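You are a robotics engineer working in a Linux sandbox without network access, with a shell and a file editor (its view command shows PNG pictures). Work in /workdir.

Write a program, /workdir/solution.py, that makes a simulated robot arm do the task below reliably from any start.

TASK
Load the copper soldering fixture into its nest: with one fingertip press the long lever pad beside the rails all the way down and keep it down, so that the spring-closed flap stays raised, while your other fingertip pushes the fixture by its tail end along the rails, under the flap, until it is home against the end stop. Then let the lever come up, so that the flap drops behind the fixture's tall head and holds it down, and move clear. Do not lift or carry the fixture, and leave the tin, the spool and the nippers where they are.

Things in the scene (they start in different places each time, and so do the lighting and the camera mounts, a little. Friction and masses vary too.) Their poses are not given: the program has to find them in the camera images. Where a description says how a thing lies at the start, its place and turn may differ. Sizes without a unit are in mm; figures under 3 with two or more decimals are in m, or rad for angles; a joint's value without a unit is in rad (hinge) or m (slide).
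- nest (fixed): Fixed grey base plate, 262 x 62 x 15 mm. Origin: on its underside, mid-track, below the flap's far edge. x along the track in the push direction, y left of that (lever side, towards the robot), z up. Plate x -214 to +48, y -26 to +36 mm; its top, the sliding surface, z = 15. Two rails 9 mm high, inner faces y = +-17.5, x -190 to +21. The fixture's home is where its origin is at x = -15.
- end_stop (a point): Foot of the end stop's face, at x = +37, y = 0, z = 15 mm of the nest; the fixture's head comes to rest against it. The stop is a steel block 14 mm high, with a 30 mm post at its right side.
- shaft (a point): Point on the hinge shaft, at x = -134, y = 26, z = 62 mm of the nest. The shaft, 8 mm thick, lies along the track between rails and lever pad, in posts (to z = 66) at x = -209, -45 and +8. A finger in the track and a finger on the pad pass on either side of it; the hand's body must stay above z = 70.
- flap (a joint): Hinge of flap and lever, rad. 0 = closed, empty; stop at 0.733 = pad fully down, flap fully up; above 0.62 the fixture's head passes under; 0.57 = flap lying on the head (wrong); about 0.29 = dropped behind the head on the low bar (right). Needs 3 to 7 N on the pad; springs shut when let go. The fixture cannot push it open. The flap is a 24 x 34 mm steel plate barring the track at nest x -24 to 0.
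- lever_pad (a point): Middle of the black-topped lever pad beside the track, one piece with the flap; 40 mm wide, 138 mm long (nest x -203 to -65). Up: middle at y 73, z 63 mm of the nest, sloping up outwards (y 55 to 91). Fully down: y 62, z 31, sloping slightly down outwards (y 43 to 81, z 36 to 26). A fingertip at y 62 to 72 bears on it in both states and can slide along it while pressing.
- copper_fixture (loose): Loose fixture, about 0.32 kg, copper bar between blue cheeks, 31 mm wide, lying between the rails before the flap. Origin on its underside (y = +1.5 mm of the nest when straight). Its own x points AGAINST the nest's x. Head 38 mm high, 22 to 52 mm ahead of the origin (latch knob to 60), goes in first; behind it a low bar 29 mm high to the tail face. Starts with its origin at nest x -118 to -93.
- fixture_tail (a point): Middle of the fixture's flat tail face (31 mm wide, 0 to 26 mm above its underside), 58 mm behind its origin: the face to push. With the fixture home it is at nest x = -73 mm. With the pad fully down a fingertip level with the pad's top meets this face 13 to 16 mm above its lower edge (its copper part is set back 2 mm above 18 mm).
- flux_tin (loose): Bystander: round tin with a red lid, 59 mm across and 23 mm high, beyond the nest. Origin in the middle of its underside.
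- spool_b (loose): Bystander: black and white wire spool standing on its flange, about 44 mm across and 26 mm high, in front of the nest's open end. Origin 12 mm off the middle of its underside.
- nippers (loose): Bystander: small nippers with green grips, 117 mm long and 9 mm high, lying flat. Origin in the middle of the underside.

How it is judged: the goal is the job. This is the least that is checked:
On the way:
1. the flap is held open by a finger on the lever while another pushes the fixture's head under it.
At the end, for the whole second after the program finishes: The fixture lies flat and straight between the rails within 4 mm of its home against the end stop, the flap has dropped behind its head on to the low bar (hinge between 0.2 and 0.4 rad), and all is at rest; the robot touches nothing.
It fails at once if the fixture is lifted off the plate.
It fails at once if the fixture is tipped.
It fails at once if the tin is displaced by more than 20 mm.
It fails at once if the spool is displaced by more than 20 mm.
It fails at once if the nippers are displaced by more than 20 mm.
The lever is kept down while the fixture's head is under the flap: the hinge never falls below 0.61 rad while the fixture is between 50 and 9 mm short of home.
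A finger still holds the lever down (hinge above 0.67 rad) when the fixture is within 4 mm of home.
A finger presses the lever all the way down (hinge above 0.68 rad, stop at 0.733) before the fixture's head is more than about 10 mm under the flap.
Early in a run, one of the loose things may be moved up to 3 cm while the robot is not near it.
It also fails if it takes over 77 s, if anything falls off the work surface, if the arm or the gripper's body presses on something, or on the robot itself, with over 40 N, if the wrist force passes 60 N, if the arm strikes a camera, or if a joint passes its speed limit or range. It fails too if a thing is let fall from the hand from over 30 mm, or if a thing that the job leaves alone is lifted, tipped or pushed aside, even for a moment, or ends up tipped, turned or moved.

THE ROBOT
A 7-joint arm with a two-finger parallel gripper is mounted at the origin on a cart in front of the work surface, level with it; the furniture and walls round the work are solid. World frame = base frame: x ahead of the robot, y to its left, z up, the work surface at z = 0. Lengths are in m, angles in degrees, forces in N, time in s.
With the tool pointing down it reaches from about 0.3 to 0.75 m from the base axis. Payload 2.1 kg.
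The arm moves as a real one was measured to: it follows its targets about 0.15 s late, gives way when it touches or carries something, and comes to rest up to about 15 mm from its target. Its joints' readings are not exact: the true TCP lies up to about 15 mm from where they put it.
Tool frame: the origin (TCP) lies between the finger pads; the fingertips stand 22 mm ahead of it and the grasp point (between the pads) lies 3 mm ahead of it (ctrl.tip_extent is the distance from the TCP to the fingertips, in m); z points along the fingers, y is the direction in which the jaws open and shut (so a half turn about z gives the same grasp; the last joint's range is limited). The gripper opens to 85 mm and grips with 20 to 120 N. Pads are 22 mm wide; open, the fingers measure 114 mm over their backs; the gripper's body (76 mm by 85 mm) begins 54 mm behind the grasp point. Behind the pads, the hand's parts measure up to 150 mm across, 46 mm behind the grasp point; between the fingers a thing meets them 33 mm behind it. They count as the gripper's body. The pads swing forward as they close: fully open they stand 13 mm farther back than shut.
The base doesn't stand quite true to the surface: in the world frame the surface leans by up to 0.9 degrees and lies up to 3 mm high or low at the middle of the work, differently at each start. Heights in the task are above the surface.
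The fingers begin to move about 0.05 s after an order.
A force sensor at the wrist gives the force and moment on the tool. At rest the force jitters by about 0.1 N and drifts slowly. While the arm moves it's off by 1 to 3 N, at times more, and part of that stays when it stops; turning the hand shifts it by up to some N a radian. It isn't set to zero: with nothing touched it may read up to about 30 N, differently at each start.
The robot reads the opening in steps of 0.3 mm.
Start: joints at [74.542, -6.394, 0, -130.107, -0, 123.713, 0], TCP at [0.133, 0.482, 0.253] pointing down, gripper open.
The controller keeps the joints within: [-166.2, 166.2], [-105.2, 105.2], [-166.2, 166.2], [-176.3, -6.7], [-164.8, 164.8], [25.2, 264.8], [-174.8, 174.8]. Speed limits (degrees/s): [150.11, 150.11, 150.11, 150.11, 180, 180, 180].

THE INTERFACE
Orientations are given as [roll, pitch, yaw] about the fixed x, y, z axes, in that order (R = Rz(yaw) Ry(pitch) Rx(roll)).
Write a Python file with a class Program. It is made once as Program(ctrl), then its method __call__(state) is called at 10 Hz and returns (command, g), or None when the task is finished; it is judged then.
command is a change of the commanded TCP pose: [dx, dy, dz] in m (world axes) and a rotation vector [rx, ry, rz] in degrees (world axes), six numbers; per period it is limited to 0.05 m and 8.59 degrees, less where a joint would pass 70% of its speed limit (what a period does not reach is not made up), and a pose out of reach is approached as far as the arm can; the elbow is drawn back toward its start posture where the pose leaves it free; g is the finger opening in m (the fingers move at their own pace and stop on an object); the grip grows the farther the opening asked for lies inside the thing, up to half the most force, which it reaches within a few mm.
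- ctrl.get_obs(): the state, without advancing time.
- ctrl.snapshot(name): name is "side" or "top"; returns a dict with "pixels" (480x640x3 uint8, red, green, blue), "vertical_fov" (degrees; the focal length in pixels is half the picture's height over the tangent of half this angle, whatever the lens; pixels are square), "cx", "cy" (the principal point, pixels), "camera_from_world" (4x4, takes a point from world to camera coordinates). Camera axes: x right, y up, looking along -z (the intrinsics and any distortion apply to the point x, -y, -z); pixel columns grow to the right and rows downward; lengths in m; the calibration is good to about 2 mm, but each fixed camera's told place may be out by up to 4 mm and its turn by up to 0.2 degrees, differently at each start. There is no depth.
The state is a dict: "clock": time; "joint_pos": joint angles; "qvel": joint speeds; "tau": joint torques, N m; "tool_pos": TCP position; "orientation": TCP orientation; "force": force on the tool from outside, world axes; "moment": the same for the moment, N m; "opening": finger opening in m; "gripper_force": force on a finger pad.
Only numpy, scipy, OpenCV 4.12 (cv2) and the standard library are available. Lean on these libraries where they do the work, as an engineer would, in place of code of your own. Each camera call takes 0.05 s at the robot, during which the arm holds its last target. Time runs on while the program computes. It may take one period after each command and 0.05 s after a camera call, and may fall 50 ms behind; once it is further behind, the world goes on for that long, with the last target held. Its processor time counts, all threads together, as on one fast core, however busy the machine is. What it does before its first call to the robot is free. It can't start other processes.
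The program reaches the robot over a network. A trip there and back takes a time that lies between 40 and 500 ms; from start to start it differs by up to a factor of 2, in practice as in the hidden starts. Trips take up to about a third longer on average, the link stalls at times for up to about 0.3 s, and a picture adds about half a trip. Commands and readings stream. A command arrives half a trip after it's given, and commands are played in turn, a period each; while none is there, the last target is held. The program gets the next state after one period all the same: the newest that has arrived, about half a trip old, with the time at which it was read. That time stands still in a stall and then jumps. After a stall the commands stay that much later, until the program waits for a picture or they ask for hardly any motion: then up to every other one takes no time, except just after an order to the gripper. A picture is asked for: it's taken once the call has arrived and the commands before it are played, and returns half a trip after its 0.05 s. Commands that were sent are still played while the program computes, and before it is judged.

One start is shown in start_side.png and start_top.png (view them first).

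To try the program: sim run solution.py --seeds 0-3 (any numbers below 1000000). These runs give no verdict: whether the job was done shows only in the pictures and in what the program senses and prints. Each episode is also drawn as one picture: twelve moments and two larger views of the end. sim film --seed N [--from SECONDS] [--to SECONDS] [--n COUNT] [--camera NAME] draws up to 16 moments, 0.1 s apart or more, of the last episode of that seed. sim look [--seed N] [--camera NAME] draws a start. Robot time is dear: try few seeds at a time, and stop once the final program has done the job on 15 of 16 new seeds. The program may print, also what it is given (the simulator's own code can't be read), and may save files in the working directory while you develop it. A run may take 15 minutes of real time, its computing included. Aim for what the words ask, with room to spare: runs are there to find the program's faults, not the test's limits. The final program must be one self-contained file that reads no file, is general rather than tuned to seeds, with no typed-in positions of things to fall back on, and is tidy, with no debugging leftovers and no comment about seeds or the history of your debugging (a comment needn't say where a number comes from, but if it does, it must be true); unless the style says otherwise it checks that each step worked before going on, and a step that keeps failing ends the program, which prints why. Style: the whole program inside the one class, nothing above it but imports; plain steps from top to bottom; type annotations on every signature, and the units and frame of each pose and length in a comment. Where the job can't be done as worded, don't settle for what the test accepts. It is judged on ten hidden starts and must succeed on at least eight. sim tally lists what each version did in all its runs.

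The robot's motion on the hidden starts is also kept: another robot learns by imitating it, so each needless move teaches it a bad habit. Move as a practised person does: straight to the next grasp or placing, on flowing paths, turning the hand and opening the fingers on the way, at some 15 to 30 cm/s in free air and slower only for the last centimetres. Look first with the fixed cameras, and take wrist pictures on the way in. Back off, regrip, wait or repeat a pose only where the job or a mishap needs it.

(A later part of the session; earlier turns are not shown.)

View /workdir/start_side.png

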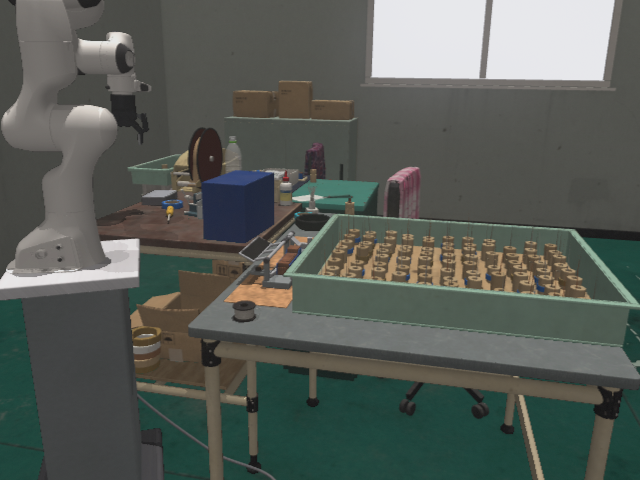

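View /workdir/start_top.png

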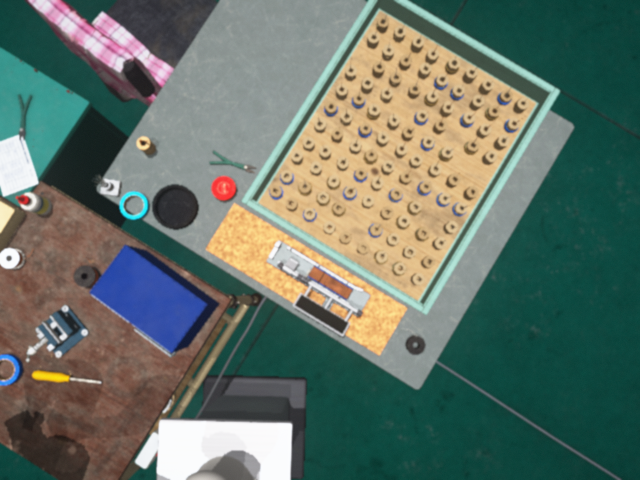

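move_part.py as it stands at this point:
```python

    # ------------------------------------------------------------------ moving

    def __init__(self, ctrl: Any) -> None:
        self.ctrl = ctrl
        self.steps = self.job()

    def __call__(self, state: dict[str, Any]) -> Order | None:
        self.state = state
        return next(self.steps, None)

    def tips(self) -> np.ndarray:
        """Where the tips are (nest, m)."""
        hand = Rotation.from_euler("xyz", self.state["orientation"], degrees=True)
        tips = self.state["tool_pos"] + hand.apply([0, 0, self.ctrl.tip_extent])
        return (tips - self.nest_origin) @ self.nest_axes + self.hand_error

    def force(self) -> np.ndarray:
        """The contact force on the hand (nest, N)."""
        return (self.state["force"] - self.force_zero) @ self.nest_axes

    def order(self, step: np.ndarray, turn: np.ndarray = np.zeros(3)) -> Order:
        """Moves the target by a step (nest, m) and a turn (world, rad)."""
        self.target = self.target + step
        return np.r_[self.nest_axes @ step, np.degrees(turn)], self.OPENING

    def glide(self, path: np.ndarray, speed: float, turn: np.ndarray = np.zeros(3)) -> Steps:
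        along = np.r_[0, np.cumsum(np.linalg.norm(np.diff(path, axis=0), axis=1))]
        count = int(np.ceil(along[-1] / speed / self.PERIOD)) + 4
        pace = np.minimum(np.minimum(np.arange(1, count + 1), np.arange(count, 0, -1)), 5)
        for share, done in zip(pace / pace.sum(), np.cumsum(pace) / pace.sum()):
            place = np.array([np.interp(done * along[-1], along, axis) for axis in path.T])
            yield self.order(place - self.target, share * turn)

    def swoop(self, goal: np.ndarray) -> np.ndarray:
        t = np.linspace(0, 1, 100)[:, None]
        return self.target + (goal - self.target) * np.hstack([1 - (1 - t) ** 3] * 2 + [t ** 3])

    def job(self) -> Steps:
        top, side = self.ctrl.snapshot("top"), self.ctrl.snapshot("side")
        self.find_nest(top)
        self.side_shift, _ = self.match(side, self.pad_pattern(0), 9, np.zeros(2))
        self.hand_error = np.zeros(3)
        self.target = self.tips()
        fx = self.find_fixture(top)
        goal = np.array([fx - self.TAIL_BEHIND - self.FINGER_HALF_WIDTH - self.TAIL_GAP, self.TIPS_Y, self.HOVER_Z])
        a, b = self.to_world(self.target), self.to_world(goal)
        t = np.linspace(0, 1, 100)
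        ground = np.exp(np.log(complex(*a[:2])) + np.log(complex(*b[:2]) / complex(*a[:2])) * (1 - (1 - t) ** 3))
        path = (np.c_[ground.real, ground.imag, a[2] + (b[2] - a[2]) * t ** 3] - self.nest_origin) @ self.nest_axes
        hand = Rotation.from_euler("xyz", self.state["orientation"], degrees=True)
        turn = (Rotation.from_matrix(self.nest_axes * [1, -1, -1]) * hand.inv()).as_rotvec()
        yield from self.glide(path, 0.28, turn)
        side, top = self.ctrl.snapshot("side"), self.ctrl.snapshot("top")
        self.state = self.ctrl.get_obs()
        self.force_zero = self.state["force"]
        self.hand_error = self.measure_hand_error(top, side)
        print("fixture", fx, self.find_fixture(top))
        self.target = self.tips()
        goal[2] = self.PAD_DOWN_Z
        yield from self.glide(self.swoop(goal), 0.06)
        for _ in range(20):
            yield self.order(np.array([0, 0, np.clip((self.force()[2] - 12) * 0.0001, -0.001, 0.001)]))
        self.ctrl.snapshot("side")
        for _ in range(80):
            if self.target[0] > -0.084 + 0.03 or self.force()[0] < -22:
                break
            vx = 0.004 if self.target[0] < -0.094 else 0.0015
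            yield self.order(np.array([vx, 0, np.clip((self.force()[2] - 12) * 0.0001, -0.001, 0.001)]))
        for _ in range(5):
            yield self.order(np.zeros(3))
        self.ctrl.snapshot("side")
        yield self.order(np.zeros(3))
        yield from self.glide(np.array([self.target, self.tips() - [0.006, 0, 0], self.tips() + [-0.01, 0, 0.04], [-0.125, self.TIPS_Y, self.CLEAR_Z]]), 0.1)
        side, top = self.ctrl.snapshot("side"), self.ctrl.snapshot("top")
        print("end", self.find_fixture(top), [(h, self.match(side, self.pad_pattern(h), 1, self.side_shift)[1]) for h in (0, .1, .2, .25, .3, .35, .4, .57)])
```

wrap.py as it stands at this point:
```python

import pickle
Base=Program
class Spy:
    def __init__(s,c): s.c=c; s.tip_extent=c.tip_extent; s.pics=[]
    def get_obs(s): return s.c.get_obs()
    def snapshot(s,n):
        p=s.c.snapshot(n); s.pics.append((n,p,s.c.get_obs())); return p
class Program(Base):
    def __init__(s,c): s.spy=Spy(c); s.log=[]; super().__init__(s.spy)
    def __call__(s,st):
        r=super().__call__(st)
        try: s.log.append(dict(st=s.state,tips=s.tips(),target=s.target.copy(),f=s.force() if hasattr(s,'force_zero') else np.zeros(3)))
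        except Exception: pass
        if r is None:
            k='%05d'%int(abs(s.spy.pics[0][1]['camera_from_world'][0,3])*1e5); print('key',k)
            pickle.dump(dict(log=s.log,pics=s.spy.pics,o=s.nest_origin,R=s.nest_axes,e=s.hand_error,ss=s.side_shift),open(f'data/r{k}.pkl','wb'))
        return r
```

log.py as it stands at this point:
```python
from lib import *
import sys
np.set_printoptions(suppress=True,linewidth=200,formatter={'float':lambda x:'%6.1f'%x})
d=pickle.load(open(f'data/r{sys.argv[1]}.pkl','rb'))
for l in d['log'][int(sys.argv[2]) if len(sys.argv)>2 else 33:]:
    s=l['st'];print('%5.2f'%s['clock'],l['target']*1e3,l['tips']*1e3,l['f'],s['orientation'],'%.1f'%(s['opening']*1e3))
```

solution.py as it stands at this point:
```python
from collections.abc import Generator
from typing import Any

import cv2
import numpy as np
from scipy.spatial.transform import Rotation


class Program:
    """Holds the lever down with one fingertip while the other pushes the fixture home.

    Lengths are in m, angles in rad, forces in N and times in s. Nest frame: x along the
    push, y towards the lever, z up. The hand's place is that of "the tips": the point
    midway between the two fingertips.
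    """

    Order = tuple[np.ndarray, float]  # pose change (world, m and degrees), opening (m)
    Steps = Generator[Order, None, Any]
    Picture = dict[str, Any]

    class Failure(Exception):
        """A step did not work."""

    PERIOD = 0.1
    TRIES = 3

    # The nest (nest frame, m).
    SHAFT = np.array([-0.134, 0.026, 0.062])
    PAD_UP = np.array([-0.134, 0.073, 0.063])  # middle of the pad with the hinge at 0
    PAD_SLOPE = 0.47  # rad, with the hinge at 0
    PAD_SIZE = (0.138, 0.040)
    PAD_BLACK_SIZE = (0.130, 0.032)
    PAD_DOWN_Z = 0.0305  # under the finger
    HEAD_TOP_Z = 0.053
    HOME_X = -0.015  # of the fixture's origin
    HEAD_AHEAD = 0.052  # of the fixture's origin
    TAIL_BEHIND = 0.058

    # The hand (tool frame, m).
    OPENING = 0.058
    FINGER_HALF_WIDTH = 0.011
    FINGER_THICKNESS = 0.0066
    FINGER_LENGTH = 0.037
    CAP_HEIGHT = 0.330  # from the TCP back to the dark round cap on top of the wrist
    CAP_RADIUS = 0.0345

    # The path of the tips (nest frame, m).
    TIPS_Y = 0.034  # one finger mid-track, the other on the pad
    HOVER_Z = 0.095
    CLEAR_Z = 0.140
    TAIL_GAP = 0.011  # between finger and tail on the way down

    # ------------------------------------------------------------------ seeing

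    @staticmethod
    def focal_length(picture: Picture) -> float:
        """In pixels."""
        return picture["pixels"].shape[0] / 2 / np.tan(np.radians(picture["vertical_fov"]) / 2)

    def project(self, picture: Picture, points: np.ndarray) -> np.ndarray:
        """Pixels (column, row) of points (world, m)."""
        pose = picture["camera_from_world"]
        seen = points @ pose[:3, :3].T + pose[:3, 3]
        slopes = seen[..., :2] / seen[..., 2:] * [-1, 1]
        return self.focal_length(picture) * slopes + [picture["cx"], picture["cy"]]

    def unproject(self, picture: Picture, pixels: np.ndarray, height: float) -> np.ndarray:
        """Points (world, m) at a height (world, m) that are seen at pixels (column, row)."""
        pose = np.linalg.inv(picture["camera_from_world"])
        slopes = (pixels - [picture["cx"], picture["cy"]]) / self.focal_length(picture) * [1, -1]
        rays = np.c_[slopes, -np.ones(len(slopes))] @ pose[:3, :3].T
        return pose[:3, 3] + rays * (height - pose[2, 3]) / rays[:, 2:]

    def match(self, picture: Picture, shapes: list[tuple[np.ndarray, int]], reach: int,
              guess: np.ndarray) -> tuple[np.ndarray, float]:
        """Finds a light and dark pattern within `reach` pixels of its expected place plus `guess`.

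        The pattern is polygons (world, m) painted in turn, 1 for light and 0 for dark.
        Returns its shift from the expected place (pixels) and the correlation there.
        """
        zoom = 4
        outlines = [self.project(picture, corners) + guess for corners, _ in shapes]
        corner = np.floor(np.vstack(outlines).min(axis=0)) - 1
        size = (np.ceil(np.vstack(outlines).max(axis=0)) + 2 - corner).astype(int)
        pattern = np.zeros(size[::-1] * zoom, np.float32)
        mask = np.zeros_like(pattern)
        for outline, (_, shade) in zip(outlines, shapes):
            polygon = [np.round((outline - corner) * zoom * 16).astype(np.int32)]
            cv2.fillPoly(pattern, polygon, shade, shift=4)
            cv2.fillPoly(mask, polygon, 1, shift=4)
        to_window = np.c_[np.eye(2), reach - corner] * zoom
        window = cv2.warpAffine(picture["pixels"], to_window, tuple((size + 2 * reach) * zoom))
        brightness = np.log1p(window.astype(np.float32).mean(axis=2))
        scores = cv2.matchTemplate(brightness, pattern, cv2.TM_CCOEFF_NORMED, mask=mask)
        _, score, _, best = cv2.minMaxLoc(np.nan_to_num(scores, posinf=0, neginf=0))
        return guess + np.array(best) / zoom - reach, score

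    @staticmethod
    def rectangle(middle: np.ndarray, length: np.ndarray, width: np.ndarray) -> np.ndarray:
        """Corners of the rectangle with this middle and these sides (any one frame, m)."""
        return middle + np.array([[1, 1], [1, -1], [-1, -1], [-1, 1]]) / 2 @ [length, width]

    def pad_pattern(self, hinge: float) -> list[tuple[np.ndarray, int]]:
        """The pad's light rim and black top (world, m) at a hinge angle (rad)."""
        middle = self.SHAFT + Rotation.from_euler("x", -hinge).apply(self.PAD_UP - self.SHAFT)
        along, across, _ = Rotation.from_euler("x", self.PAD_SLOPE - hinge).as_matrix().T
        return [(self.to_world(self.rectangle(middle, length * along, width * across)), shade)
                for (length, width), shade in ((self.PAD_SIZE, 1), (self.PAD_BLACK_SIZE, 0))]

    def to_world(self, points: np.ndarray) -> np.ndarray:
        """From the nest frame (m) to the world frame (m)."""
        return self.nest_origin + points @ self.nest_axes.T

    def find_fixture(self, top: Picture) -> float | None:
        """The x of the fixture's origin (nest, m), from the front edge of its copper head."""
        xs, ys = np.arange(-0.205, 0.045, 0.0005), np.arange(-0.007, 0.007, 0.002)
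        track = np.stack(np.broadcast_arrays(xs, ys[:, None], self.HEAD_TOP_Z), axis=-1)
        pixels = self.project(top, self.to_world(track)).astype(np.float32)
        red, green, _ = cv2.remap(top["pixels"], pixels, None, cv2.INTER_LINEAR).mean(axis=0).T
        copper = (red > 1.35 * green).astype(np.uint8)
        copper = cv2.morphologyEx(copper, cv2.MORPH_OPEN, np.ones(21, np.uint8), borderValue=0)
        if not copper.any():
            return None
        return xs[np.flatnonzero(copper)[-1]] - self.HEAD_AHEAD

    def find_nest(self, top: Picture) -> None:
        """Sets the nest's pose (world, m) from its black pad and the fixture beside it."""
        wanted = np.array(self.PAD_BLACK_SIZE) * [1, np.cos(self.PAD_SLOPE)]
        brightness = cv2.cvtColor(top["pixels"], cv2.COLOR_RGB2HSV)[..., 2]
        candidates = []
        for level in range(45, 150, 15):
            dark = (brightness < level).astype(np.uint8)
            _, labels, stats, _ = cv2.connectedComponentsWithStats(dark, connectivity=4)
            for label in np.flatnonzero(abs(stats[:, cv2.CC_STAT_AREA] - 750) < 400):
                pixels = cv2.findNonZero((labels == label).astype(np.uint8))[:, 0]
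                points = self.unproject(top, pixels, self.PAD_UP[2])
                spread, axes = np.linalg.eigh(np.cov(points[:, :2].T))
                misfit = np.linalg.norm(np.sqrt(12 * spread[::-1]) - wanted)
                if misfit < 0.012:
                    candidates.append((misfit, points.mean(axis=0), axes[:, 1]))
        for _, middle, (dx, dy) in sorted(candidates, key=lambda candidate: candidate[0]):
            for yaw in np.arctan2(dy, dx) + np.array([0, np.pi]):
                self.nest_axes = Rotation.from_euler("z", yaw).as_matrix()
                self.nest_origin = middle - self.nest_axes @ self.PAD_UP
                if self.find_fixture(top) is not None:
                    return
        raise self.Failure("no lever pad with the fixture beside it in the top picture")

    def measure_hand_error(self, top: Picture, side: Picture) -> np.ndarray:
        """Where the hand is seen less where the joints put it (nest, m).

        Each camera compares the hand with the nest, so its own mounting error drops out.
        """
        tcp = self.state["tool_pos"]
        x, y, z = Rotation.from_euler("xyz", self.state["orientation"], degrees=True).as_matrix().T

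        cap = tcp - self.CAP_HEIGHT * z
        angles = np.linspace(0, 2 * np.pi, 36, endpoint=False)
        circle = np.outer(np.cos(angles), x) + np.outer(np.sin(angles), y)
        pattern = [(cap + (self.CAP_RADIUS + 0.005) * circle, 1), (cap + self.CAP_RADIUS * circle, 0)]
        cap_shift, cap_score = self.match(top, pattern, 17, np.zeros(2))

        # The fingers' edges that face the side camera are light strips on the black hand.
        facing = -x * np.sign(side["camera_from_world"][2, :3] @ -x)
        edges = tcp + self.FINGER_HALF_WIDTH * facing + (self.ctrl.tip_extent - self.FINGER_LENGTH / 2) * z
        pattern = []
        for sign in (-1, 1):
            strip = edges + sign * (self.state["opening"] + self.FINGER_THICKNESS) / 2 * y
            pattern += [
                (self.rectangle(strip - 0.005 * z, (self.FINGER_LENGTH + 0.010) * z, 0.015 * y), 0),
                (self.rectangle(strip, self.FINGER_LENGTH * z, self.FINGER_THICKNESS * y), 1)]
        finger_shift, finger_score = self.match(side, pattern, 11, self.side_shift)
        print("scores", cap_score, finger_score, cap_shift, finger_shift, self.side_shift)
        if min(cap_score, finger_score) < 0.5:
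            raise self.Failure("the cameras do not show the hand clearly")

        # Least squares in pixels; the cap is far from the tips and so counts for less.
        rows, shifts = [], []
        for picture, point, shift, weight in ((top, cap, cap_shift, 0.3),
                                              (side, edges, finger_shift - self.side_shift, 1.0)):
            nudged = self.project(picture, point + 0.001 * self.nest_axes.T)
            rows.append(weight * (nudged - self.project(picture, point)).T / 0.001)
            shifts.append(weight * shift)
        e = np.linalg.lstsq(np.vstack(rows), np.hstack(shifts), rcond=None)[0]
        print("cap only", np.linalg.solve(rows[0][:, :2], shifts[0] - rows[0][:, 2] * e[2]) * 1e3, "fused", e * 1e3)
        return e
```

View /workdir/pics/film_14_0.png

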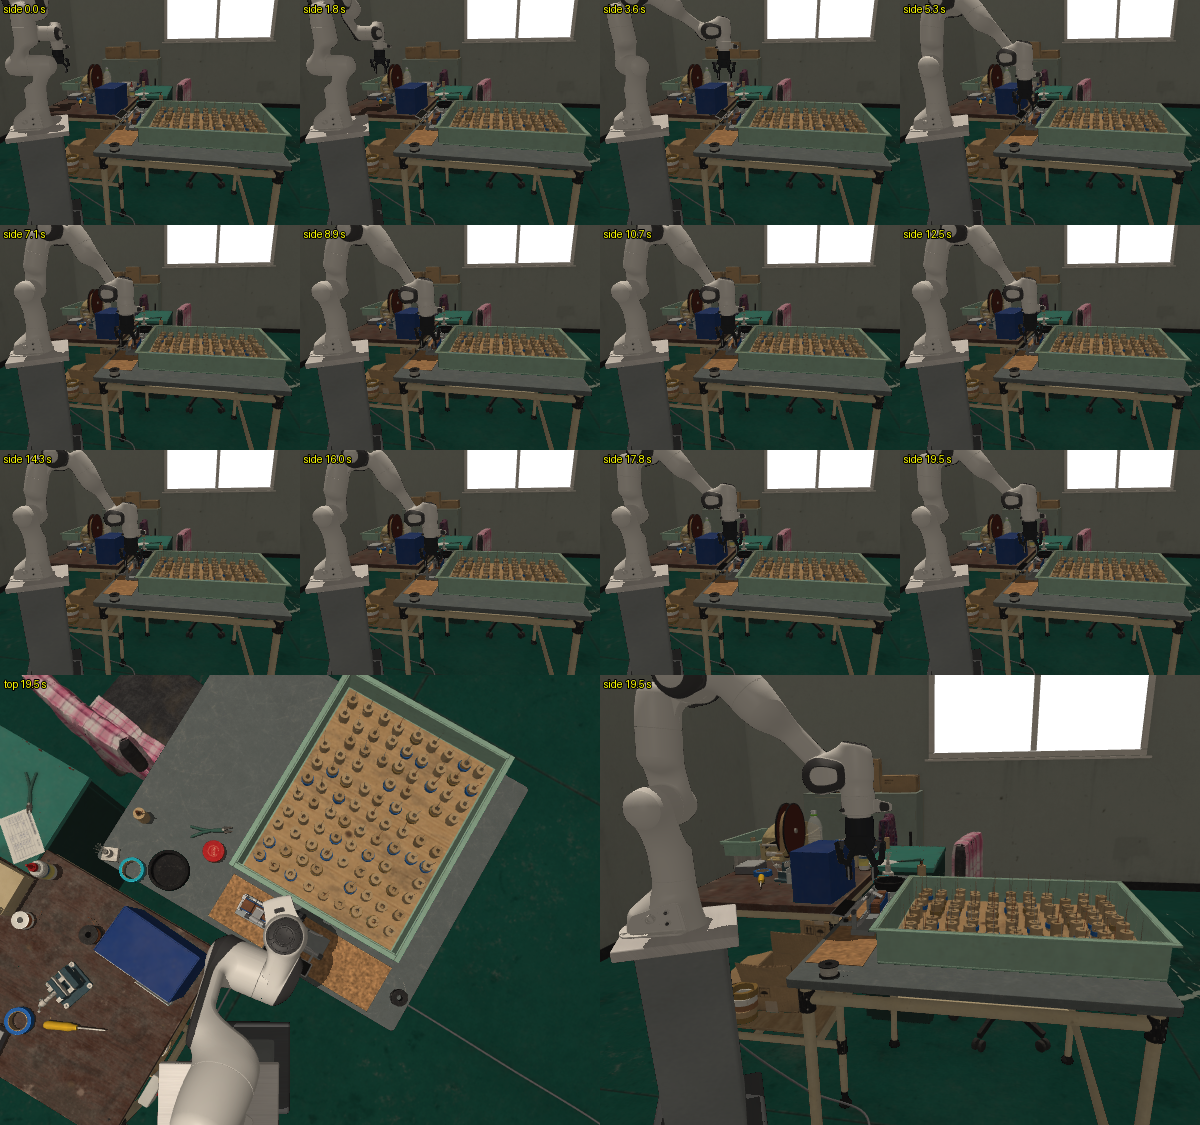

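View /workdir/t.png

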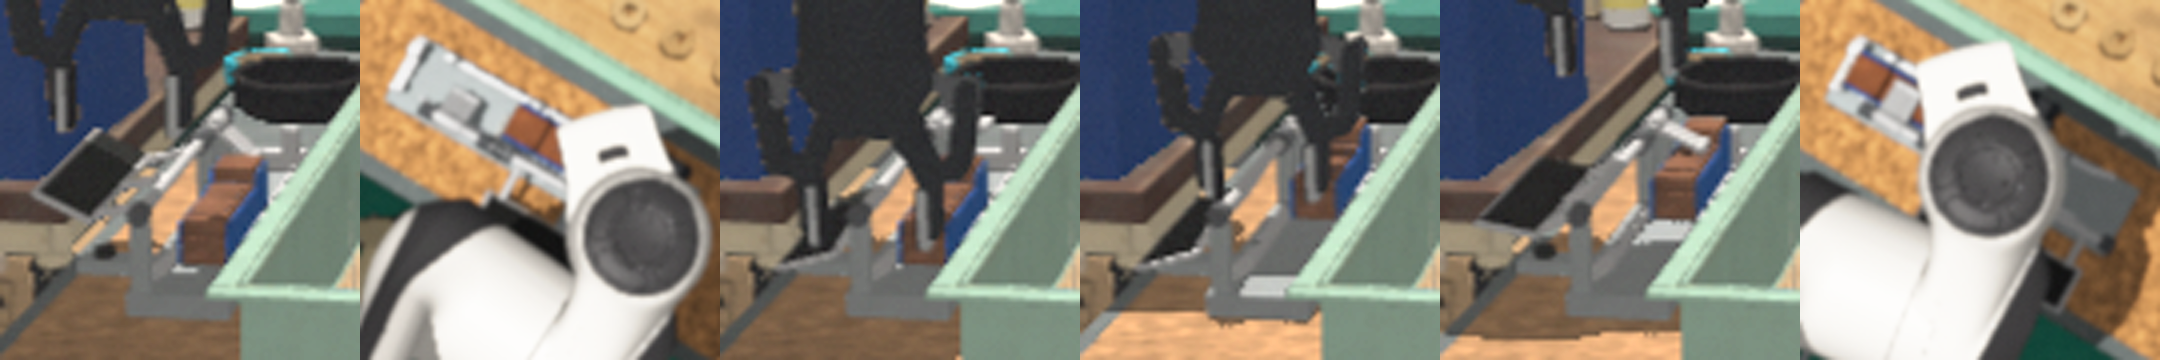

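```bash
cd /workdir; cat > solution.py <<'E'
from collections.abc import Iterator
from typing import Any

import cv2
import numpy as np
from scipy.interpolate import BPoly
from scipy.spatial.transform import Rotation


class Program:
    """Holds the lever down with one fingertip while the other pushes the fixture home.

    Lengths are in m, angles in rad, forces in N and times in s. Nest frame: x along the
    push, y towards the lever, z up. The hand's place is that of "the tips": the point
    midway between the two fingertips. A step that fails raises RuntimeError.
    """

    Order = tuple[np.ndarray, float]  # pose change (world, m and degrees), opening (m)
    Picture = dict[str, Any]
    Pattern = list[tuple[np.ndarray, int]]  # polygons (world, m), each light (1) or dark (0)

    PERIOD = 0.1  # s
    TRIES = 3

    # The nest and the fixture (nest frame, m).
    SHAFT = np.array([-0.134, 0.026, 0.062])
    PAD_UP = np.array([-0.134, 0.073, 0.063])  # middle of the pad with the hinge at 0
    PAD_SLOPE = 0.47  # rad, with the hinge at 0
    PAD_SIZE = (0.138, 0.040)
    PAD_BLACK_SIZE = (0.130, 0.032)
    HEAD_TOP_Z = 0.053
    HOME_X = -0.015  # of the fixture's origin
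    HEAD_AHEAD = 0.052  # of the fixture's origin
    TAIL_BEHIND = 0.058  # the fixture's origin

    # The hand (tool frame, m).
    OPENING = 0.061  # one finger in the track, the other on the pad
    FINGER_HALF_WIDTH = 0.011
    FINGER_THICKNESS = 0.0066
    FINGER_LENGTH = 0.037
    CAP_HEIGHT = 0.330  # from the TCP back to the dark round cap on top of the wrist
    CAP_RADIUS = 0.0345

    # Places of the tips (nest frame, m). The pad swings inwards as it goes down.
    HOVER_Z = 0.095
    TOUCH_Y, TOUCH_Z = 0.040, 0.065  # on the raised pad
    DOWN_Y, DOWN_Z = 0.032, 0.032  # on the pad at its stop
    REARMOST_X = -0.206  # where a finger still bears on the pad
    TAIL_GAP = 0.011  # between finger and tail on the way down
    CLEAR = np.array([-0.110, 0.040, 0.140])  # both cameras see past the hand

    HOLD_FORCE = (15.0, 20.0)  # N on the pad, least and most
    PUSH_FORCE_LIMIT = 35.0  # N along the track

    def __init__(self, ctrl: Any) -> None:
        self.ctrl = ctrl
        self.state: dict[str, Any] = {}
        self.nest_origin = np.zeros(3)  # world, m
        self.nest_axes = np.eye(3)  # columns, world
        self.fixture_x = 0.0  # of its origin (nest, m)
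        self.side_shift = np.zeros(2)  # of the nest in the side picture from its expected place (pixels)
        self.hand_error = np.zeros(3)  # true less reported place of the hand (nest, m)
        self.force_zero = np.zeros(3)  # world, N
        self.target = np.zeros(3)  # commanded place of the tips (nest, m)
        self.orders = self.job()

    def __call__(self, state: dict[str, Any]) -> Order | None:
        self.state = state
        return next(self.orders, None)

    # ---------------------------------------------------------------- the steps

    def job(self) -> Iterator[Order]:
        """The whole task, one order per period."""
        try:
            self.survey()
        except RuntimeError as why:
            print(f"Stopped: {why}.")
            return
        for attempt in range(1, self.TRIES + 1):
            try:
                yield from self.approach()
                self.sight_hand()
                yield from self.press_lever()
                yield from self.push_home()
            except RuntimeError as why:
                print(f"Try {attempt}: {why}.")
            yield from self.let_go()
            try:
                self.inspect()
                return
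            except RuntimeError as why:
                print(f"Try {attempt}: {why}.")
        print(f"Stopped: the fixture is not loaded after {self.TRIES} tries.")

    def survey(self) -> None:
        """Finds the nest and the fixture while the arm is out of the way."""
        for _ in range(self.TRIES):
            if not self.find_nest(self.ctrl.snapshot("top")):
                continue
            side = self.ctrl.snapshot("side")
            self.side_shift, score = self.match(side, self.pad_pattern(0.0), 9, np.zeros(2))
            if score > 0.5:
                self.target = self.tips()
                return
        raise RuntimeError("the cameras do not show the lever pad with the fixture beside it")

    def approach(self) -> Iterator[Order]:
        """Swings round the base and down to just above the pad, turning the jaws across the track."""
        ends = self.to_world(np.array([self.target, [self.landing_x(), self.TOUCH_Y, self.HOVER_Z]]))
        polar = np.c_[np.hypot(ends[:, 0], ends[:, 1]), np.arctan2(ends[:, 1], ends[:, 0]), ends[:, 2]]
        radius, bearing, height = self.swoop(*polar).T
        path = self.to_nest(np.c_[radius * np.cos(bearing), radius * np.sin(bearing), height])
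        turn = Rotation.from_matrix(self.nest_axes * [1, -1, -1]) * self.hand().inv()
        yield from self.glide(path, 0.28, turn.as_rotvec())

    def sight_hand(self) -> None:
        """Measures the hand against the nest, and the fixture again in case it was moved."""
        top = self.ctrl.snapshot("top")
        side = self.ctrl.snapshot("side")  # second, so that the hand's height has settled
        self.state = self.ctrl.get_obs()
        self.force_zero = self.state["force"]
        self.hand_error = self.measure_hand_error(top, side)
        self.target = self.tips()
        if not self.find_fixture(top):
            raise RuntimeError("the fixture's head is hidden")
        if self.pushing_x(self.fixture_x) - self.REARMOST_X < 0.004:
            raise RuntimeError("the fixture lies too far back to get behind it with a finger on the pad")

    def press_lever(self) -> Iterator[Order]:
        """Comes down behind the tail and follows the pad's swing to its stop."""
        touch = np.array([self.landing_x(), self.TOUCH_Y, self.TOUCH_Z])
        down = np.array([self.landing_x(), self.DOWN_Y, self.DOWN_Z])
        pressed = down - [0, 0, 0.012]  # the arm gives way by about 1 mm per N
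        yield from self.glide(np.vstack([self.swoop(self.target, touch), down, pressed]), 0.08)
        for _ in range(20):
            above = self.tips()[2] - self.DOWN_Z
            if above < -0.007:
                raise RuntimeError("the finger missed the pad")
            if above < 0.006 and self.force()[2] > 11:
                return
            yield self.order(np.array([0, 0, self.holding_step()]))
        raise RuntimeError("the lever does not go all the way down")

    def push_home(self) -> Iterator[Order]:
        """Slides along the pad, pressing, until the fixture is felt to meet the end stop."""
        speed = 0.0  # m/s
        moved_x, moved_drag = self.tips()[0], 0.0  # where the hand last advanced (nest, m), and against what (N)
        for _ in range(100):
            x, y, z = self.tips()
            drag = -self.force()[0]
            to_go = self.pushing_x(self.HOME_X) - x
            if x > moved_x + 0.001:
                moved_x, moved_drag = x, drag
            if to_go < 0.007 and drag > moved_drag + 4:
                return
            if drag > self.PUSH_FORCE_LIMIT:
                raise RuntimeError(f"the fixture jams {to_go * 1000:.0f} mm short of home")
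            if to_go < -0.012 or z < self.DOWN_Z - 0.008:
                raise RuntimeError("a finger slipped off the tail or the pad")
            speed = min(speed + 0.02, np.clip(1.2 * to_go, 0.02, 0.07))
            yield self.order(np.array([speed * self.PERIOD, 0.08 * (self.DOWN_Y - y), self.holding_step()]))
        raise RuntimeError("the fixture does not reach the end stop")

    def let_go(self) -> Iterator[Order]:
        """Eases off the tail first, so as not to drag it up, then lets the lever rise and moves clear."""
        eased = self.tips() - [0.012, 0, 0.003]
        clear = np.r_[min(self.CLEAR[0], eased[0]), self.CLEAR[1:]]
        rise = self.curve([eased, eased + [-0.008, 0.008, 0.025], clear])
        yield from self.glide(np.vstack([self.target, rise]), 0.15)

    def inspect(self) -> None:
        """Checks in the pictures that the fixture is home with the flap down on its low bar."""
        if not self.find_fixture(self.ctrl.snapshot("top")):
            raise RuntimeError("the fixture's head is hidden")
        side = self.ctrl.snapshot("side")
        hinge = max(np.arange(0, 0.74, 0.04),
                    key=lambda angle: self.match(side, self.pad_pattern(angle), 1, self.side_shift)[1])
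        short = self.HOME_X - self.fixture_x
        seen = f"the fixture is seen {short * 1000:.1f} mm short of home and the hinge at {hinge:.2f} rad"
        if abs(short) > 0.004 or not 0.18 < hinge < 0.42:
            raise RuntimeError(seen)
        print(f"Done: {seen}.")

    # ---------------------------------------------------------------- moving and feeling

    def to_world(self, points: np.ndarray) -> np.ndarray:
        """From the nest frame (m) to the world frame (m)."""
        return self.nest_origin + points @ self.nest_axes.T

    def to_nest(self, points: np.ndarray) -> np.ndarray:
        """From the world frame (m) to the nest frame (m)."""
        return (points - self.nest_origin) @ self.nest_axes

    def hand(self) -> Rotation:
        """The tool's orientation (world)."""
        return Rotation.from_euler("xyz", self.state["orientation"], degrees=True)

    def tips(self) -> np.ndarray:
        """Where the tips are (nest, m)."""
        reported = self.state["tool_pos"] + self.hand().apply([0, 0, self.ctrl.tip_extent])
        return self.to_nest(reported) + self.hand_error

    def force(self) -> np.ndarray:
        """The contact force on the hand (nest, N)."""
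        return (self.state["force"] - self.force_zero) @ self.nest_axes

    def pushing_x(self, fixture_x: float) -> float:
        """The x of the tips when they touch the tail of the fixture at fixture_x (both nest, m)."""
        return fixture_x - self.TAIL_BEHIND - self.FINGER_HALF_WIDTH

    def landing_x(self) -> float:
        """The x at which the tips come down (nest, m)."""
        return max(self.pushing_x(self.fixture_x) - self.TAIL_GAP, self.REARMOST_X)

    def holding_step(self) -> float:
        """The change of height (nest, m) that brings the force on the pad back within HOLD_FORCE."""
        force = self.force()[2]
        return 0.00012 * (force - np.clip(force, *self.HOLD_FORCE))

    def order(self, step: np.ndarray, turn: np.ndarray = np.zeros(3)) -> Order:
        """Moves the target by a step (nest, m) and a turn (rotation vector, world, rad)."""
        self.target = self.target + step
        return np.r_[self.nest_axes @ step, np.degrees(turn)], self.OPENING

    def glide(self, path: np.ndarray, speed: float, turn: np.ndarray = np.zeros(3)) -> Iterator[Order]:
        """Follows a path (nest, m) at up to speed (m/s), easing in and out, with a turn (world, rad) on the way."""
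        ramp = 5  # periods
        along = np.r_[0, np.cumsum(np.linalg.norm(np.diff(path, axis=0), axis=1))]
        count = int(along[-1] / speed / self.PERIOD) + ramp
        pace = np.minimum(np.minimum(np.arange(1, count + 1), np.arange(count, 0, -1)), ramp)
        shares = pace / pace.sum()
        for share, distance in zip(shares, np.cumsum(shares) * along[-1]):
            place = np.array([np.interp(distance, along, axis) for axis in path.T])
            yield self.order(place - self.target, share * turn)

    @staticmethod
    def curve(controls: list[np.ndarray]) -> np.ndarray:
        """Points on a Bezier curve, in the frame and units of its control points."""
        return BPoly(np.array(controls)[:, None], [0, 1])(np.linspace(0, 1, 100))

    def swoop(self, start: np.ndarray, end: np.ndarray) -> np.ndarray:
        """A path that leaves start level and comes down on end from above (their frame, height last)."""
        return self.curve([start, np.r_[end[:2], start[2]], np.r_[end[:2], (start[2] + end[2]) / 2], end])

    # ---------------------------------------------------------------- seeing

    def find_nest(self, top: Picture) -> bool:
        """Sets the nest's pose (world, m) from its black pad; the fixture tells which way round it is."""
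        wanted = np.array(self.PAD_BLACK_SIZE) * [1, np.cos(self.PAD_SLOPE)]  # from above, m
        brightness = cv2.cvtColor(top["pixels"], cv2.COLOR_RGB2HSV)[..., 2]
        candidates = []
        for level in range(45, 150, 15):
            dark = (brightness < level).astype(np.uint8)
            _, labels, stats, _ = cv2.connectedComponentsWithStats(dark, connectivity=4)
            areas = stats[:, cv2.CC_STAT_AREA]  # pixels
            for label in np.flatnonzero((areas > 350) & (areas < 1150)):
                pixels = cv2.findNonZero((labels == label).astype(np.uint8))[:, 0]
                points = self.unproject(top, pixels, self.PAD_UP[2])
                spread, axes = np.linalg.eigh(np.cov(points[:, :2].T))
                misfit = np.linalg.norm(np.sqrt(12 * spread[::-1]) - wanted)
                if misfit < 0.012:
                    candidates.append((misfit, points.mean(axis=0), axes[:, 1]))
        for _, middle, (dx, dy) in sorted(candidates, key=lambda candidate: candidate[0]):
            for yaw in np.arctan2(dy, dx) + np.array([0, np.pi]):
                self.nest_axes = Rotation.from_euler("z", yaw).as_matrix()
                self.nest_origin = middle - self.nest_axes @ self.PAD_UP
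                if self.find_fixture(top):
                    return True
        return False

    def find_fixture(self, top: Picture) -> bool:
        """Sets the fixture's x (nest, m) from the front edge of its copper head, if that is seen."""
        xs, ys = np.arange(-0.205, 0.044, 0.0005), np.arange(-0.007, 0.007, 0.002)  # the track (nest, m)
        track = np.stack(np.broadcast_arrays(xs, ys[:, None], self.HEAD_TOP_Z), axis=-1)
        pixels = self.project(top, self.to_world(track)).astype(np.float32)
        red, green, _ = cv2.remap(top["pixels"], pixels, None, cv2.INTER_LINEAR).mean(axis=0).T
        copper = (red > 1.35 * green).astype(np.uint8)
        copper = cv2.morphologyEx(copper, cv2.MORPH_OPEN, np.ones(15, np.uint8), borderValue=0)
        if copper.any():
            self.fixture_x = xs[np.flatnonzero(copper)[-1]] - self.HEAD_AHEAD
        return bool(copper.any())

    def measure_hand_error(self, top: Picture, side: Picture) -> np.ndarray:
        """Where the hand is seen less where the joints put it (nest, m).

        Each camera compares the hand with the nest, so its own mounting error drops out.
        """
        tcp = self.state["tool_pos"]  # world, m
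        x, y, z = self.hand().as_matrix().T

        # From above, the wrist's cap is a dark disc in a light ring.
        cap = tcp - self.CAP_HEIGHT * z
        angles = np.linspace(0, 2 * np.pi, 36, endpoint=False)
        circle = np.outer(np.cos(angles), x) + np.outer(np.sin(angles), y)
        pattern = [(cap + (self.CAP_RADIUS + 0.005) * circle, 1), (cap + self.CAP_RADIUS * circle, 0)]
        cap_shift, cap_score = self.match(top, pattern, 17, np.zeros(2))

        # From the side, the fingers' near edges are light strips on the black hand.
        near = x * np.sign(side["camera_from_world"][2, :3] @ x)
        edges = tcp + self.FINGER_HALF_WIDTH * near + (self.ctrl.tip_extent - self.FINGER_LENGTH / 2) * z
        pattern = []
        for sign in (-1, 1):
            strip = edges + sign * (self.state["opening"] + self.FINGER_THICKNESS) / 2 * y
            pattern.append((self.rectangle(strip - 0.005 * z, (self.FINGER_LENGTH + 0.010) * z, 0.015 * y), 0))
            pattern.append((self.rectangle(strip, self.FINGER_LENGTH * z, self.FINGER_THICKNESS * y), 1))
        finger_shift, finger_score = self.match(side, pattern, 11, self.side_shift)
        if min(cap_score, finger_score) < 0.45:
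            raise RuntimeError("the cameras do not show the hand clearly")

        # Least squares in pixels; the cap is far from the tips and so counts for less.
        slopes, shifts = [], []
        for picture, point, shift, weight in ((top, cap, cap_shift, 0.3),
                                              (side, edges, finger_shift - self.side_shift, 1.0)):
            per_mm = self.project(picture, point + 0.001 * self.nest_axes.T) - self.project(picture, point)
            slopes.append(weight * 1000 * per_mm.T)
            shifts.append(weight * shift)
        return np.linalg.lstsq(np.vstack(slopes), np.hstack(shifts), rcond=None)[0]

    def pad_pattern(self, hinge: float) -> Pattern:
        """The pad's light rim and black top (world, m) at a hinge angle (rad)."""
        middle = self.SHAFT + Rotation.from_euler("x", -hinge).apply(self.PAD_UP - self.SHAFT)
        along, across, _ = Rotation.from_euler("x", self.PAD_SLOPE - hinge).as_matrix().T
        return [(self.to_world(self.rectangle(middle, length * along, width * across)), shade)
                for (length, width), shade in ((self.PAD_SIZE, 1), (self.PAD_BLACK_SIZE, 0))]

    def match(self, picture: Picture, pattern: Pattern, reach: int, guess: np.ndarray) -> tuple[np.ndarray, float]:
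        """A pattern's shift from its expected place (pixels, within reach of guess) and its correlation there."""
        zoom = 4
        outlines = [self.project(picture, corners) + guess for corners, _ in pattern]
        corner = np.floor(np.vstack(outlines).min(axis=0)) - 1
        size = (np.ceil(np.vstack(outlines).max(axis=0)) + 2 - corner).astype(int)
        template = np.zeros(size[::-1] * zoom, np.float32)
        mask = np.zeros_like(template)
        for outline, (_, shade) in zip(outlines, pattern):
            polygon = [np.round((outline - corner) * zoom * 16).astype(np.int32)]
            cv2.fillPoly(template, polygon, shade, shift=4)
            cv2.fillPoly(mask, polygon, 1, shift=4)
        to_window = np.c_[np.eye(2), reach - corner] * zoom
        window = cv2.warpAffine(picture["pixels"], to_window, tuple((size + 2 * reach) * zoom))
        brightness = np.log1p(window.astype(np.float32).mean(axis=2))
        scores = cv2.matchTemplate(brightness, template, cv2.TM_CCOEFF_NORMED, mask=mask)
        _, score, _, best = cv2.minMaxLoc(np.nan_to_num(scores, posinf=0, neginf=0))
        return guess + np.array(best) / zoom - reach, score

    @staticmethod
    def rectangle(middle: np.ndarray, length: np.ndarray, width: np.ndarray) -> np.ndarray:
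        """Corners of the rectangle with this middle and these sides (all in one frame, m)."""
        return middle + np.array([[1, 1], [1, -1], [-1, -1], [-1, 1]]) / 2 @ [length, width]

    @staticmethod
    def focal_length(picture: Picture) -> float:
        """In pixels."""
        return picture["pixels"].shape[0] / 2 / np.tan(np.radians(picture["vertical_fov"]) / 2)

    def project(self, picture: Picture, points: np.ndarray) -> np.ndarray:
        """Pixels (column, row) of points (world, m)."""
        pose = picture["camera_from_world"]
        seen = points @ pose[:3, :3].T + pose[:3, 3]
        slopes = seen[..., :2] / seen[..., 2:] * [-1, 1]
        return self.focal_length(picture) * slopes + [picture["cx"], picture["cy"]]

    def unproject(self, picture: Picture, pixels: np.ndarray, height: float) -> np.ndarray:
        """Points (world, m) at a height (world, m) that are seen at pixels (column, row)."""
        pose = np.linalg.inv(picture["camera_from_world"])
        slopes = (pixels - [picture["cx"], picture["cy"]]) / self.focal_length(picture) * [1, -1]
        rays = np.c_[slopes, -np.ones(len(slopes))] @ pose[:3, :3].T
        return pose[:3, 3] + rays * (height - pose[2, 3]) / rays[:, 2:]
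E
cat > wrap.py <<'E'

import pickle
Base=Program
class Spy:
    def __init__(s,c): s.c=c; s.tip_extent=c.tip_extent; s.pics=[]
    def get_obs(s): return s.c.get_obs()
    def snapshot(s,n):
        p=s.c.snapshot(n); s.pics.append((n,p,s.c.get_obs())); return p
class Program(Base):
    def __init__(s,c): s.spy=Spy(c); s.log=[]; s.ph='a'; s.sc=[]; s.fx=[]; super().__init__(s.spy)
    def match(s,*a):
        r=super().match(*a)
        if a[2]>1: s.sc.append(round(r[1],2))
        return r
    def find_fixture(s,t):
        r=super().find_fixture(t)
        if r: s.fx.append(round(float(s.fixture_x)*1e3,1))
        return r
    def press_lever(s): s.ph='p'; return super().press_lever()
    def push_home(s): s.ph='h'; return super().push_home()
    def let_go(s): s.ph='l'; return super().let_go()
    def __call__(s,st):
        r=super().__call__(st)
        s.log.append(dict(st=s.state,ph=s.ph,tips=s.tips(),target=s.target.copy(),f=s.force()))
        if r is None:
            np.set_printoptions(precision=1,suppress=True)
            k='%05d'%int(abs(s.spy.pics[0][1]['camera_from_world'][0,3])*1e5); print('key',k,'scores',s.sc,'fx',s.fx,'e',s.hand_error*1e3)
            H=[l for l in s.log if l['ph']=='h']
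            if H:
                T=np.array([l['tips'] for l in H])*1e3;F=np.array([l['f'] for l in H])
                print('push start',T[0],'end',T[-1],'y',T[:,1].min().round(1),T[:,1].max().round(1),'z',T[:,2].min().round(1),T[:,2].max().round(1),'Fz',F[:,2].min().round(1),F[:,2].max().round(1),'Fx',F[:,0].min().round(1),'n',len(H))
            pickle.dump(dict(log=s.log,pics=s.spy.pics,o=s.nest_origin,R=s.nest_axes,e=s.hand_error,ss=s.side_shift),open(f'data/r{k}.pkl','wb'))
        return r
E
sed -i "s/print('%5.2f'%s\['clock'\],/print(l['ph'],'%5.2f'%s['clock'],/" log.py
cat solution.py wrap.py > dev.py; sim run dev.py --seeds 0-3; python3 log.py 21550
```

```text
seed 0: ran (13.33 s, 0.07 s of it while the program computed)
  peaks (forces smoothed over 0.04 s; joint_speed as a share of its limit): {'wrist_N': 31.71, 'joint_speed': 0.18}
  printed:
    Done: the fixture is seen 1.5 mm short of home and the hinge at 0.28 rad.
    key 21550 scores [0.88, 0.85, 0.66] fx [-106.0, -105.5, -16.5] e [-0.  -1.6  2.4]
    push start [-182.7   31.2   34.8] end [-89.4  31.8  34.7] y 30.7 32.1 z 33.9 34.8 Fz 12.3 21.9 Fx -20.4 n 28
seed 1: ran (13.16 s, 0.07 s of it while the program computed)
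  peaks (forces smoothed over 0.04 s; joint_speed as a share of its limit): {'wrist_N': 28.68, 'joint_speed': 0.17}
  printed:
    Done: the fixture is seen 1.0 mm short of home and the hinge at 0.24 rad.
    key 22220 scores [0.86, 0.89, 0.72] fx [-104.5, -104.5, -16.0] e [0.2 5.5 1.5]
    push start [-182.1   31.7   32.2] end [-90.5  32.6  31.2] y 31.7 33.3 z 31.2 32.2 Fz 11.1 20.1 Fx -18.3 n 25
seed 2: ran (13.67 s, 0.07 s of it while the program computed)
  peaks (forces smoothed over 0.04 s; joint_speed as a share of its limit): {'wrist_N': 33.59, 'joint_speed': 0.17}
  printed:
    Done: the fixture is seen 1.5 mm short of home and the hinge at 0.32 rad.
    key 20875 scores [0.86, 0.77, 0.79] fx [-112.5, -112.5, -16.5] e [-0.8 -1.7  4.5]
    push start [-190.    31.3   32.5] end [-90.7  31.1  33.5] y 31.1 32.4 z 32.1 33.6 Fz 14.9 21.4 Fx -22.5 n 27
seed 3: ran (13.92 s, 0.07 s of it while the program computed)
  peaks (forces smoothed over 0.04 s; joint_speed as a share of its limit): {'wrist_N': 29.91, 'joint_speed': 0.17}
  printed:
    Done: the fixture is seen 2.0 mm short of home and the hinge at 0.32 rad.
    key 21761 scores [0.86, 0.81, 0.75] fx [-101.0, -101.0, -17.0] e [-4.5 -1.9  8.9]
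    push start [-178.2   30.1   32.7] end [-88.6  31.4  33.2] y 30.0 31.6 z 32.2 33.2 Fz 12.3 23.6 Fx -20.3 n 25
seed 0 drawn, picture: /workdir/pics/film_18_0.png
seed 1 drawn, picture: /workdir/pics/film_18_1.png
seed 2 drawn, picture: /workdir/pics/film_18_2.png
seed 3 drawn, picture: /workdir/pics/film_18_3.png
4 run
a  3.94 [-169.7   40.2  146.6] [ -49.1   62.7  195.3] [   6.2    0.3   -9.1] [-178.7    0.1   62.7] 61.0
a  4.05 [-181.9   40.0  128.1] [ -78.4   55.5  189.5] [   5.9   -0.8   -7.5] [-178.7    0.3   62.3] 61.0
a  4.14 [-185.5   40.0  111.8] [-103.4   50.9  183.5] [   4.4   -1.3   -8.4] [-178.8    0.4   62.1] 61.0
a  4.25 [-186.0   40.0  100.6] [-132.8   47.4  174.5] [   4.8   -1.1   -6.9] [-178.8    0.7   61.8] 61.0
a  4.35 [-186.0   40.0   95.0] [-157.6   46.2  163.2] [   4.8   -1.2   -8.3] [-178.8    0.6   61.5] 61.0
p  5.18 [-188.2   41.9   94.3] [-189.3   42.7   94.8] [   0.0    0.0    0.0] [-178.8    0.9   60.7] 61.0
p  5.28 [-186.9   41.0   91.6] [-189.0   42.7   94.8] [   0.2   -0.1    0.0] [-178.8    0.9   60.8] 61.0
p  5.40 [-186.1   40.4   87.1] [-188.8   42.7   94.8] [   0.3    0.2   -0.0] [-178.8    0.9   60.8] 61.0
p  5.49 [-185.7   40.1   80.9] [-188.8   42.7   94.8] [   0.2   -0.1    0.1] [-178.8    0.9   60.8] 61.0
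p  5.60 [-185.5   40.0   73.2] [-188.1   42.7   94.6] [  -0.0    0.2    0.2] [-178.8    0.8   60.8] 61.0
p  5.70 [-185.5   40.0   65.5] [-186.5   42.6   94.3] [  -0.1    0.0    0.2] [-178.8    0.7   61.0] 61.0
p  5.78 [-185.5   38.3   57.9] [-184.9   42.4   93.8] [  -0.1   -0.2    0.6] [-178.8    0.5   61.0] 61.0
p  5.89 [-185.5   36.5   50.4] [-183.5   42.1   91.4] [  -0.3   -0.3    1.0] [-178.8    0.4   60.9] 61.0
p  6.00 [-185.5   34.6   42.9] [-183.1   41.8   85.4] [   1.0   -0.5    1.1] [-178.8    0.3   60.8] 61.0
p  6.10 [-185.5   32.8   35.4] [-183.2   41.7   77.4] [   0.7   -0.0    0.7] [-178.7    0.4   60.8] 61.0
p  6.18 [-185.5   32.0   29.3] [-183.3   41.6   70.0] [   0.0    0.4    2.7] [-178.7    0.5   60.8] 61.0
p  6.30 [-185.5   32.0   24.6] [-183.1   41.4   61.1] [  -0.6    0.7    2.5] [-178.7    0.4   60.8] 61.0
p  6.40 [-185.5   32.0   21.5] [-183.0   40.4   54.6] [   0.1    0.6    2.5] [-178.8    0.4   60.8] 61.0
p  6.47 [-185.5   32.0   20.0] [-182.9   39.2   49.9] [   0.2    0.7    3.6] [-178.9    0.3   60.8] 61.0
p  6.60 [-185.5   32.0   18.7] [-182.8   36.2   42.5] [  -0.1   -0.5    4.6] [-179.1    0.3   60.8] 61.0
p  6.69 [-185.5   32.0   17.7] [-182.7   33.5   37.9] [   1.0   -2.2    6.1] [-179.3    0.3   60.8] 61.0
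h  6.78 [-183.5   32.1   17.3] [-182.7   31.2   34.8] [   0.1    0.2   12.3] [-179.5    0.3   60.8] 61.0
h  6.88 [-179.5   32.2   17.3] [-182.7   30.7   34.3] [  -0.1    6.0   18.4] [-179.5    0.1   60.7] 61.0
h  6.99 [-173.5   32.3   17.3] [-182.7   30.8   34.2] [  -0.5    5.4   19.9] [-179.4   -0.0   60.7] 61.0
h  7.08 [-166.5   32.4   17.4] [-182.7   30.8   34.1] [  -0.9    5.1   20.7] [-179.4   -0.2   60.6] 61.0
h  7.20 [-159.5   32.4   17.6] [-182.6   30.9   34.0] [  -2.7    5.2   21.3] [-179.4   -0.4   60.5] 61.0
h  7.30 [-152.5   32.5   17.7] [-182.4   30.9   34.0] [  -5.6    5.0   21.4] [-179.4   -0.5   60.5] 61.0
h  7.39 [-145.5   32.6   18.0] [-182.0   30.9   34.0] [  -9.1    4.6   21.8] [-179.4   -0.4   60.8] 61.0
h  7.49 [-138.5   32.7   18.1] [-181.4   31.0   34.0] [ -13.2    3.9   21.4] [-179.4   -0.2   61.5] 61.0
h  7.60 [-131.5   32.8   18.2] [-180.0   31.0   34.0] [ -12.1    4.4   20.8] [-179.3    0.1   62.2] 61.0
h  7.68 [-124.5   32.8   18.5] [-175.8   31.1   33.9] [ -17.1    6.2   21.9] [-179.3    0.1   62.5] 61.0
h  7.80 [-117.5   32.9   18.6] [-167.8   31.4   33.9] [ -15.1    4.9   21.3] [-179.3    0.1   62.6] 61.0
h  7.88 [-110.5   32.9   18.7] [-161.6   31.6   34.0] [ -15.5    4.6   21.0] [-179.3    0.0   62.6] 61.0
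h  8.00 [-103.5   33.0   18.7] [-153.6   31.6   34.0] [ -15.9    4.3   19.8] [-179.3    0.0   62.5] 61.0
h  8.10 [ -96.5   33.0   18.7] [-146.8   31.5   34.1] [ -15.0    2.9   18.2] [-179.3   -0.0   62.5] 61.0
h  8.20 [ -89.9   33.0   18.7] [-139.4   31.6   34.3] [ -14.1    2.0   15.2] [-179.4   -0.1   62.4] 61.0
h  8.29 [ -84.2   33.0   18.4] [-131.5   31.8   34.5] [ -12.5   -0.2   12.6] [-179.4   -0.1   62.3] 61.0
h  8.38 [ -79.1   33.0   18.4] [-125.9   32.0   34.4] [ -13.6    1.6   14.4] [-179.4   -0.1   62.2] 61.0
h  8.50 [ -75.2   33.0   18.2] [-116.3   32.1   34.4] [ -12.4    1.5   13.9] [-179.4   -0.1   62.2] 61.0
h  8.58 [ -72.1   33.0   18.0] [-110.0   32.1   34.5] [ -12.4    0.8   12.7] [-179.5   -0.1   62.2] 61.0
h  8.69 [ -69.9   33.0   17.9] [-103.0   32.0   34.5] [ -12.8    1.2   14.2] [-179.5   -0.1   62.3] 61.0
h  8.80 [ -67.9   33.0   17.8] [ -97.4   31.9   34.6] [ -12.1    1.1   14.3] [-179.6   -0.1   62.3] 61.0
h  8.88 [ -65.9   33.1   17.7] [ -93.7   31.9   34.6] [ -13.5    1.7   14.5] [-179.6   -0.1   62.3] 61.0
h  9.00 [ -63.9   33.1   17.7] [ -89.6   31.8   34.6] [ -17.8    1.7   16.3] [-179.7   -0.0   62.2] 61.0
h  9.10 [ -61.9   33.1   17.7] [ -89.7   31.8   34.6] [ -15.9    2.8   16.7] [-179.7    0.1   62.0] 61.0
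h  9.20 [ -59.9   33.1   17.7] [ -89.6   31.8   34.6] [ -17.3    2.6   16.8] [-179.7    0.2   62.0] 61.0
h  9.29 [ -57.9   33.1   17.7] [ -89.5   31.8   34.6] [ -18.4    2.5   16.9] [-179.7    0.3   62.0] 61.0
h  9.38 [ -55.9   33.1   17.7] [ -89.5   31.8   34.7] [ -19.4    2.7   17.1] [-179.8    0.4   62.0] 61.0
h  9.45 [ -53.9   33.1   17.7] [ -89.4   31.8   34.7] [ -20.4    2.8   17.1] [-179.8    0.5   62.0] 61.0
l  9.59 [ -56.6   33.1   18.5] [ -89.3   31.7   34.7] [ -22.3    2.8   17.3] [-179.8    0.7   62.0] 61.0
l  9.70 [ -62.2   32.9   20.2] [ -89.1   31.7   34.7] [ -21.8    3.0   17.2] [-179.8    0.8   62.0] 61.0
l  9.80 [ -70.5   32.7   22.6] [ -88.9   31.7   34.7] [ -24.8    3.4   17.9] [-179.8    0.9   61.8] 61.0
l  9.90 [ -81.6   32.3   25.9] [ -88.8   31.7   34.7] [ -26.1    3.6   18.0] [-179.9    1.0   61.8] 61.0
l 10.00 [ -95.4   31.9   30.0] [ -88.9   31.7   34.7] [ -25.2    3.5   18.2] [-179.9    1.1   61.8] 61.0
l 10.08 [-103.3   33.7   39.5] [ -89.1   31.6   34.7] [ -22.4    4.0   18.0] [-179.9    1.1   61.8] 61.0
l 10.18 [-105.7   36.0   53.6] [ -89.4   31.6   34.7] [ -17.0    4.8   17.9] [-179.9    1.1   61.7] 61.0
l 10.29 [-107.2   37.5   67.9] [ -89.9   31.4   34.8] [  -9.4    5.9   15.7] [-179.9    1.0   61.6] 61.0
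l 10.40 [-108.2   38.5   82.2] [ -90.6   31.3   35.0] [   0.4    6.9   11.3] [-179.8    0.8   61.4] 61.0
l 10.49 [-109.0   39.2   96.7] [ -91.5   31.1   35.6] [   3.4    3.8    3.8] [-179.8    0.5   61.0] 61.0
l 10.58 [-109.5   39.6  111.1] [ -96.1   28.6   38.5] [   1.5    2.3    2.1] [ 179.9    0.4   60.8] 61.0
l 10.70 [-109.8   39.8  122.7] [-102.1   25.2   49.7] [  -0.0   -0.4    1.5] [ 179.5    0.2   60.5] 61.0
l 10.78 [-109.9   39.9  131.3] [-103.8   23.5   62.4] [  -1.5    0.3   -0.2] [ 179.3    0.1   60.4] 61.0
l 10.88 [-110.0   40.0  137.1] [-103.7   23.3   79.3] [  -0.2   -0.5    0.5] [ 179.1   -0.2   60.4] 61.0
l 11.00 [-110.0   40.0  140.0] [-102.9   24.7   98.2] [   0.1   -0.4   -0.3] [ 179.1   -0.4   60.4] 61.0
l 11.10 [-110.0   40.0  140.0] [-102.7   26.3  112.6] [  -0.5   -0.5    0.0] [ 179.2   -0.6   60.3] 61.0
```

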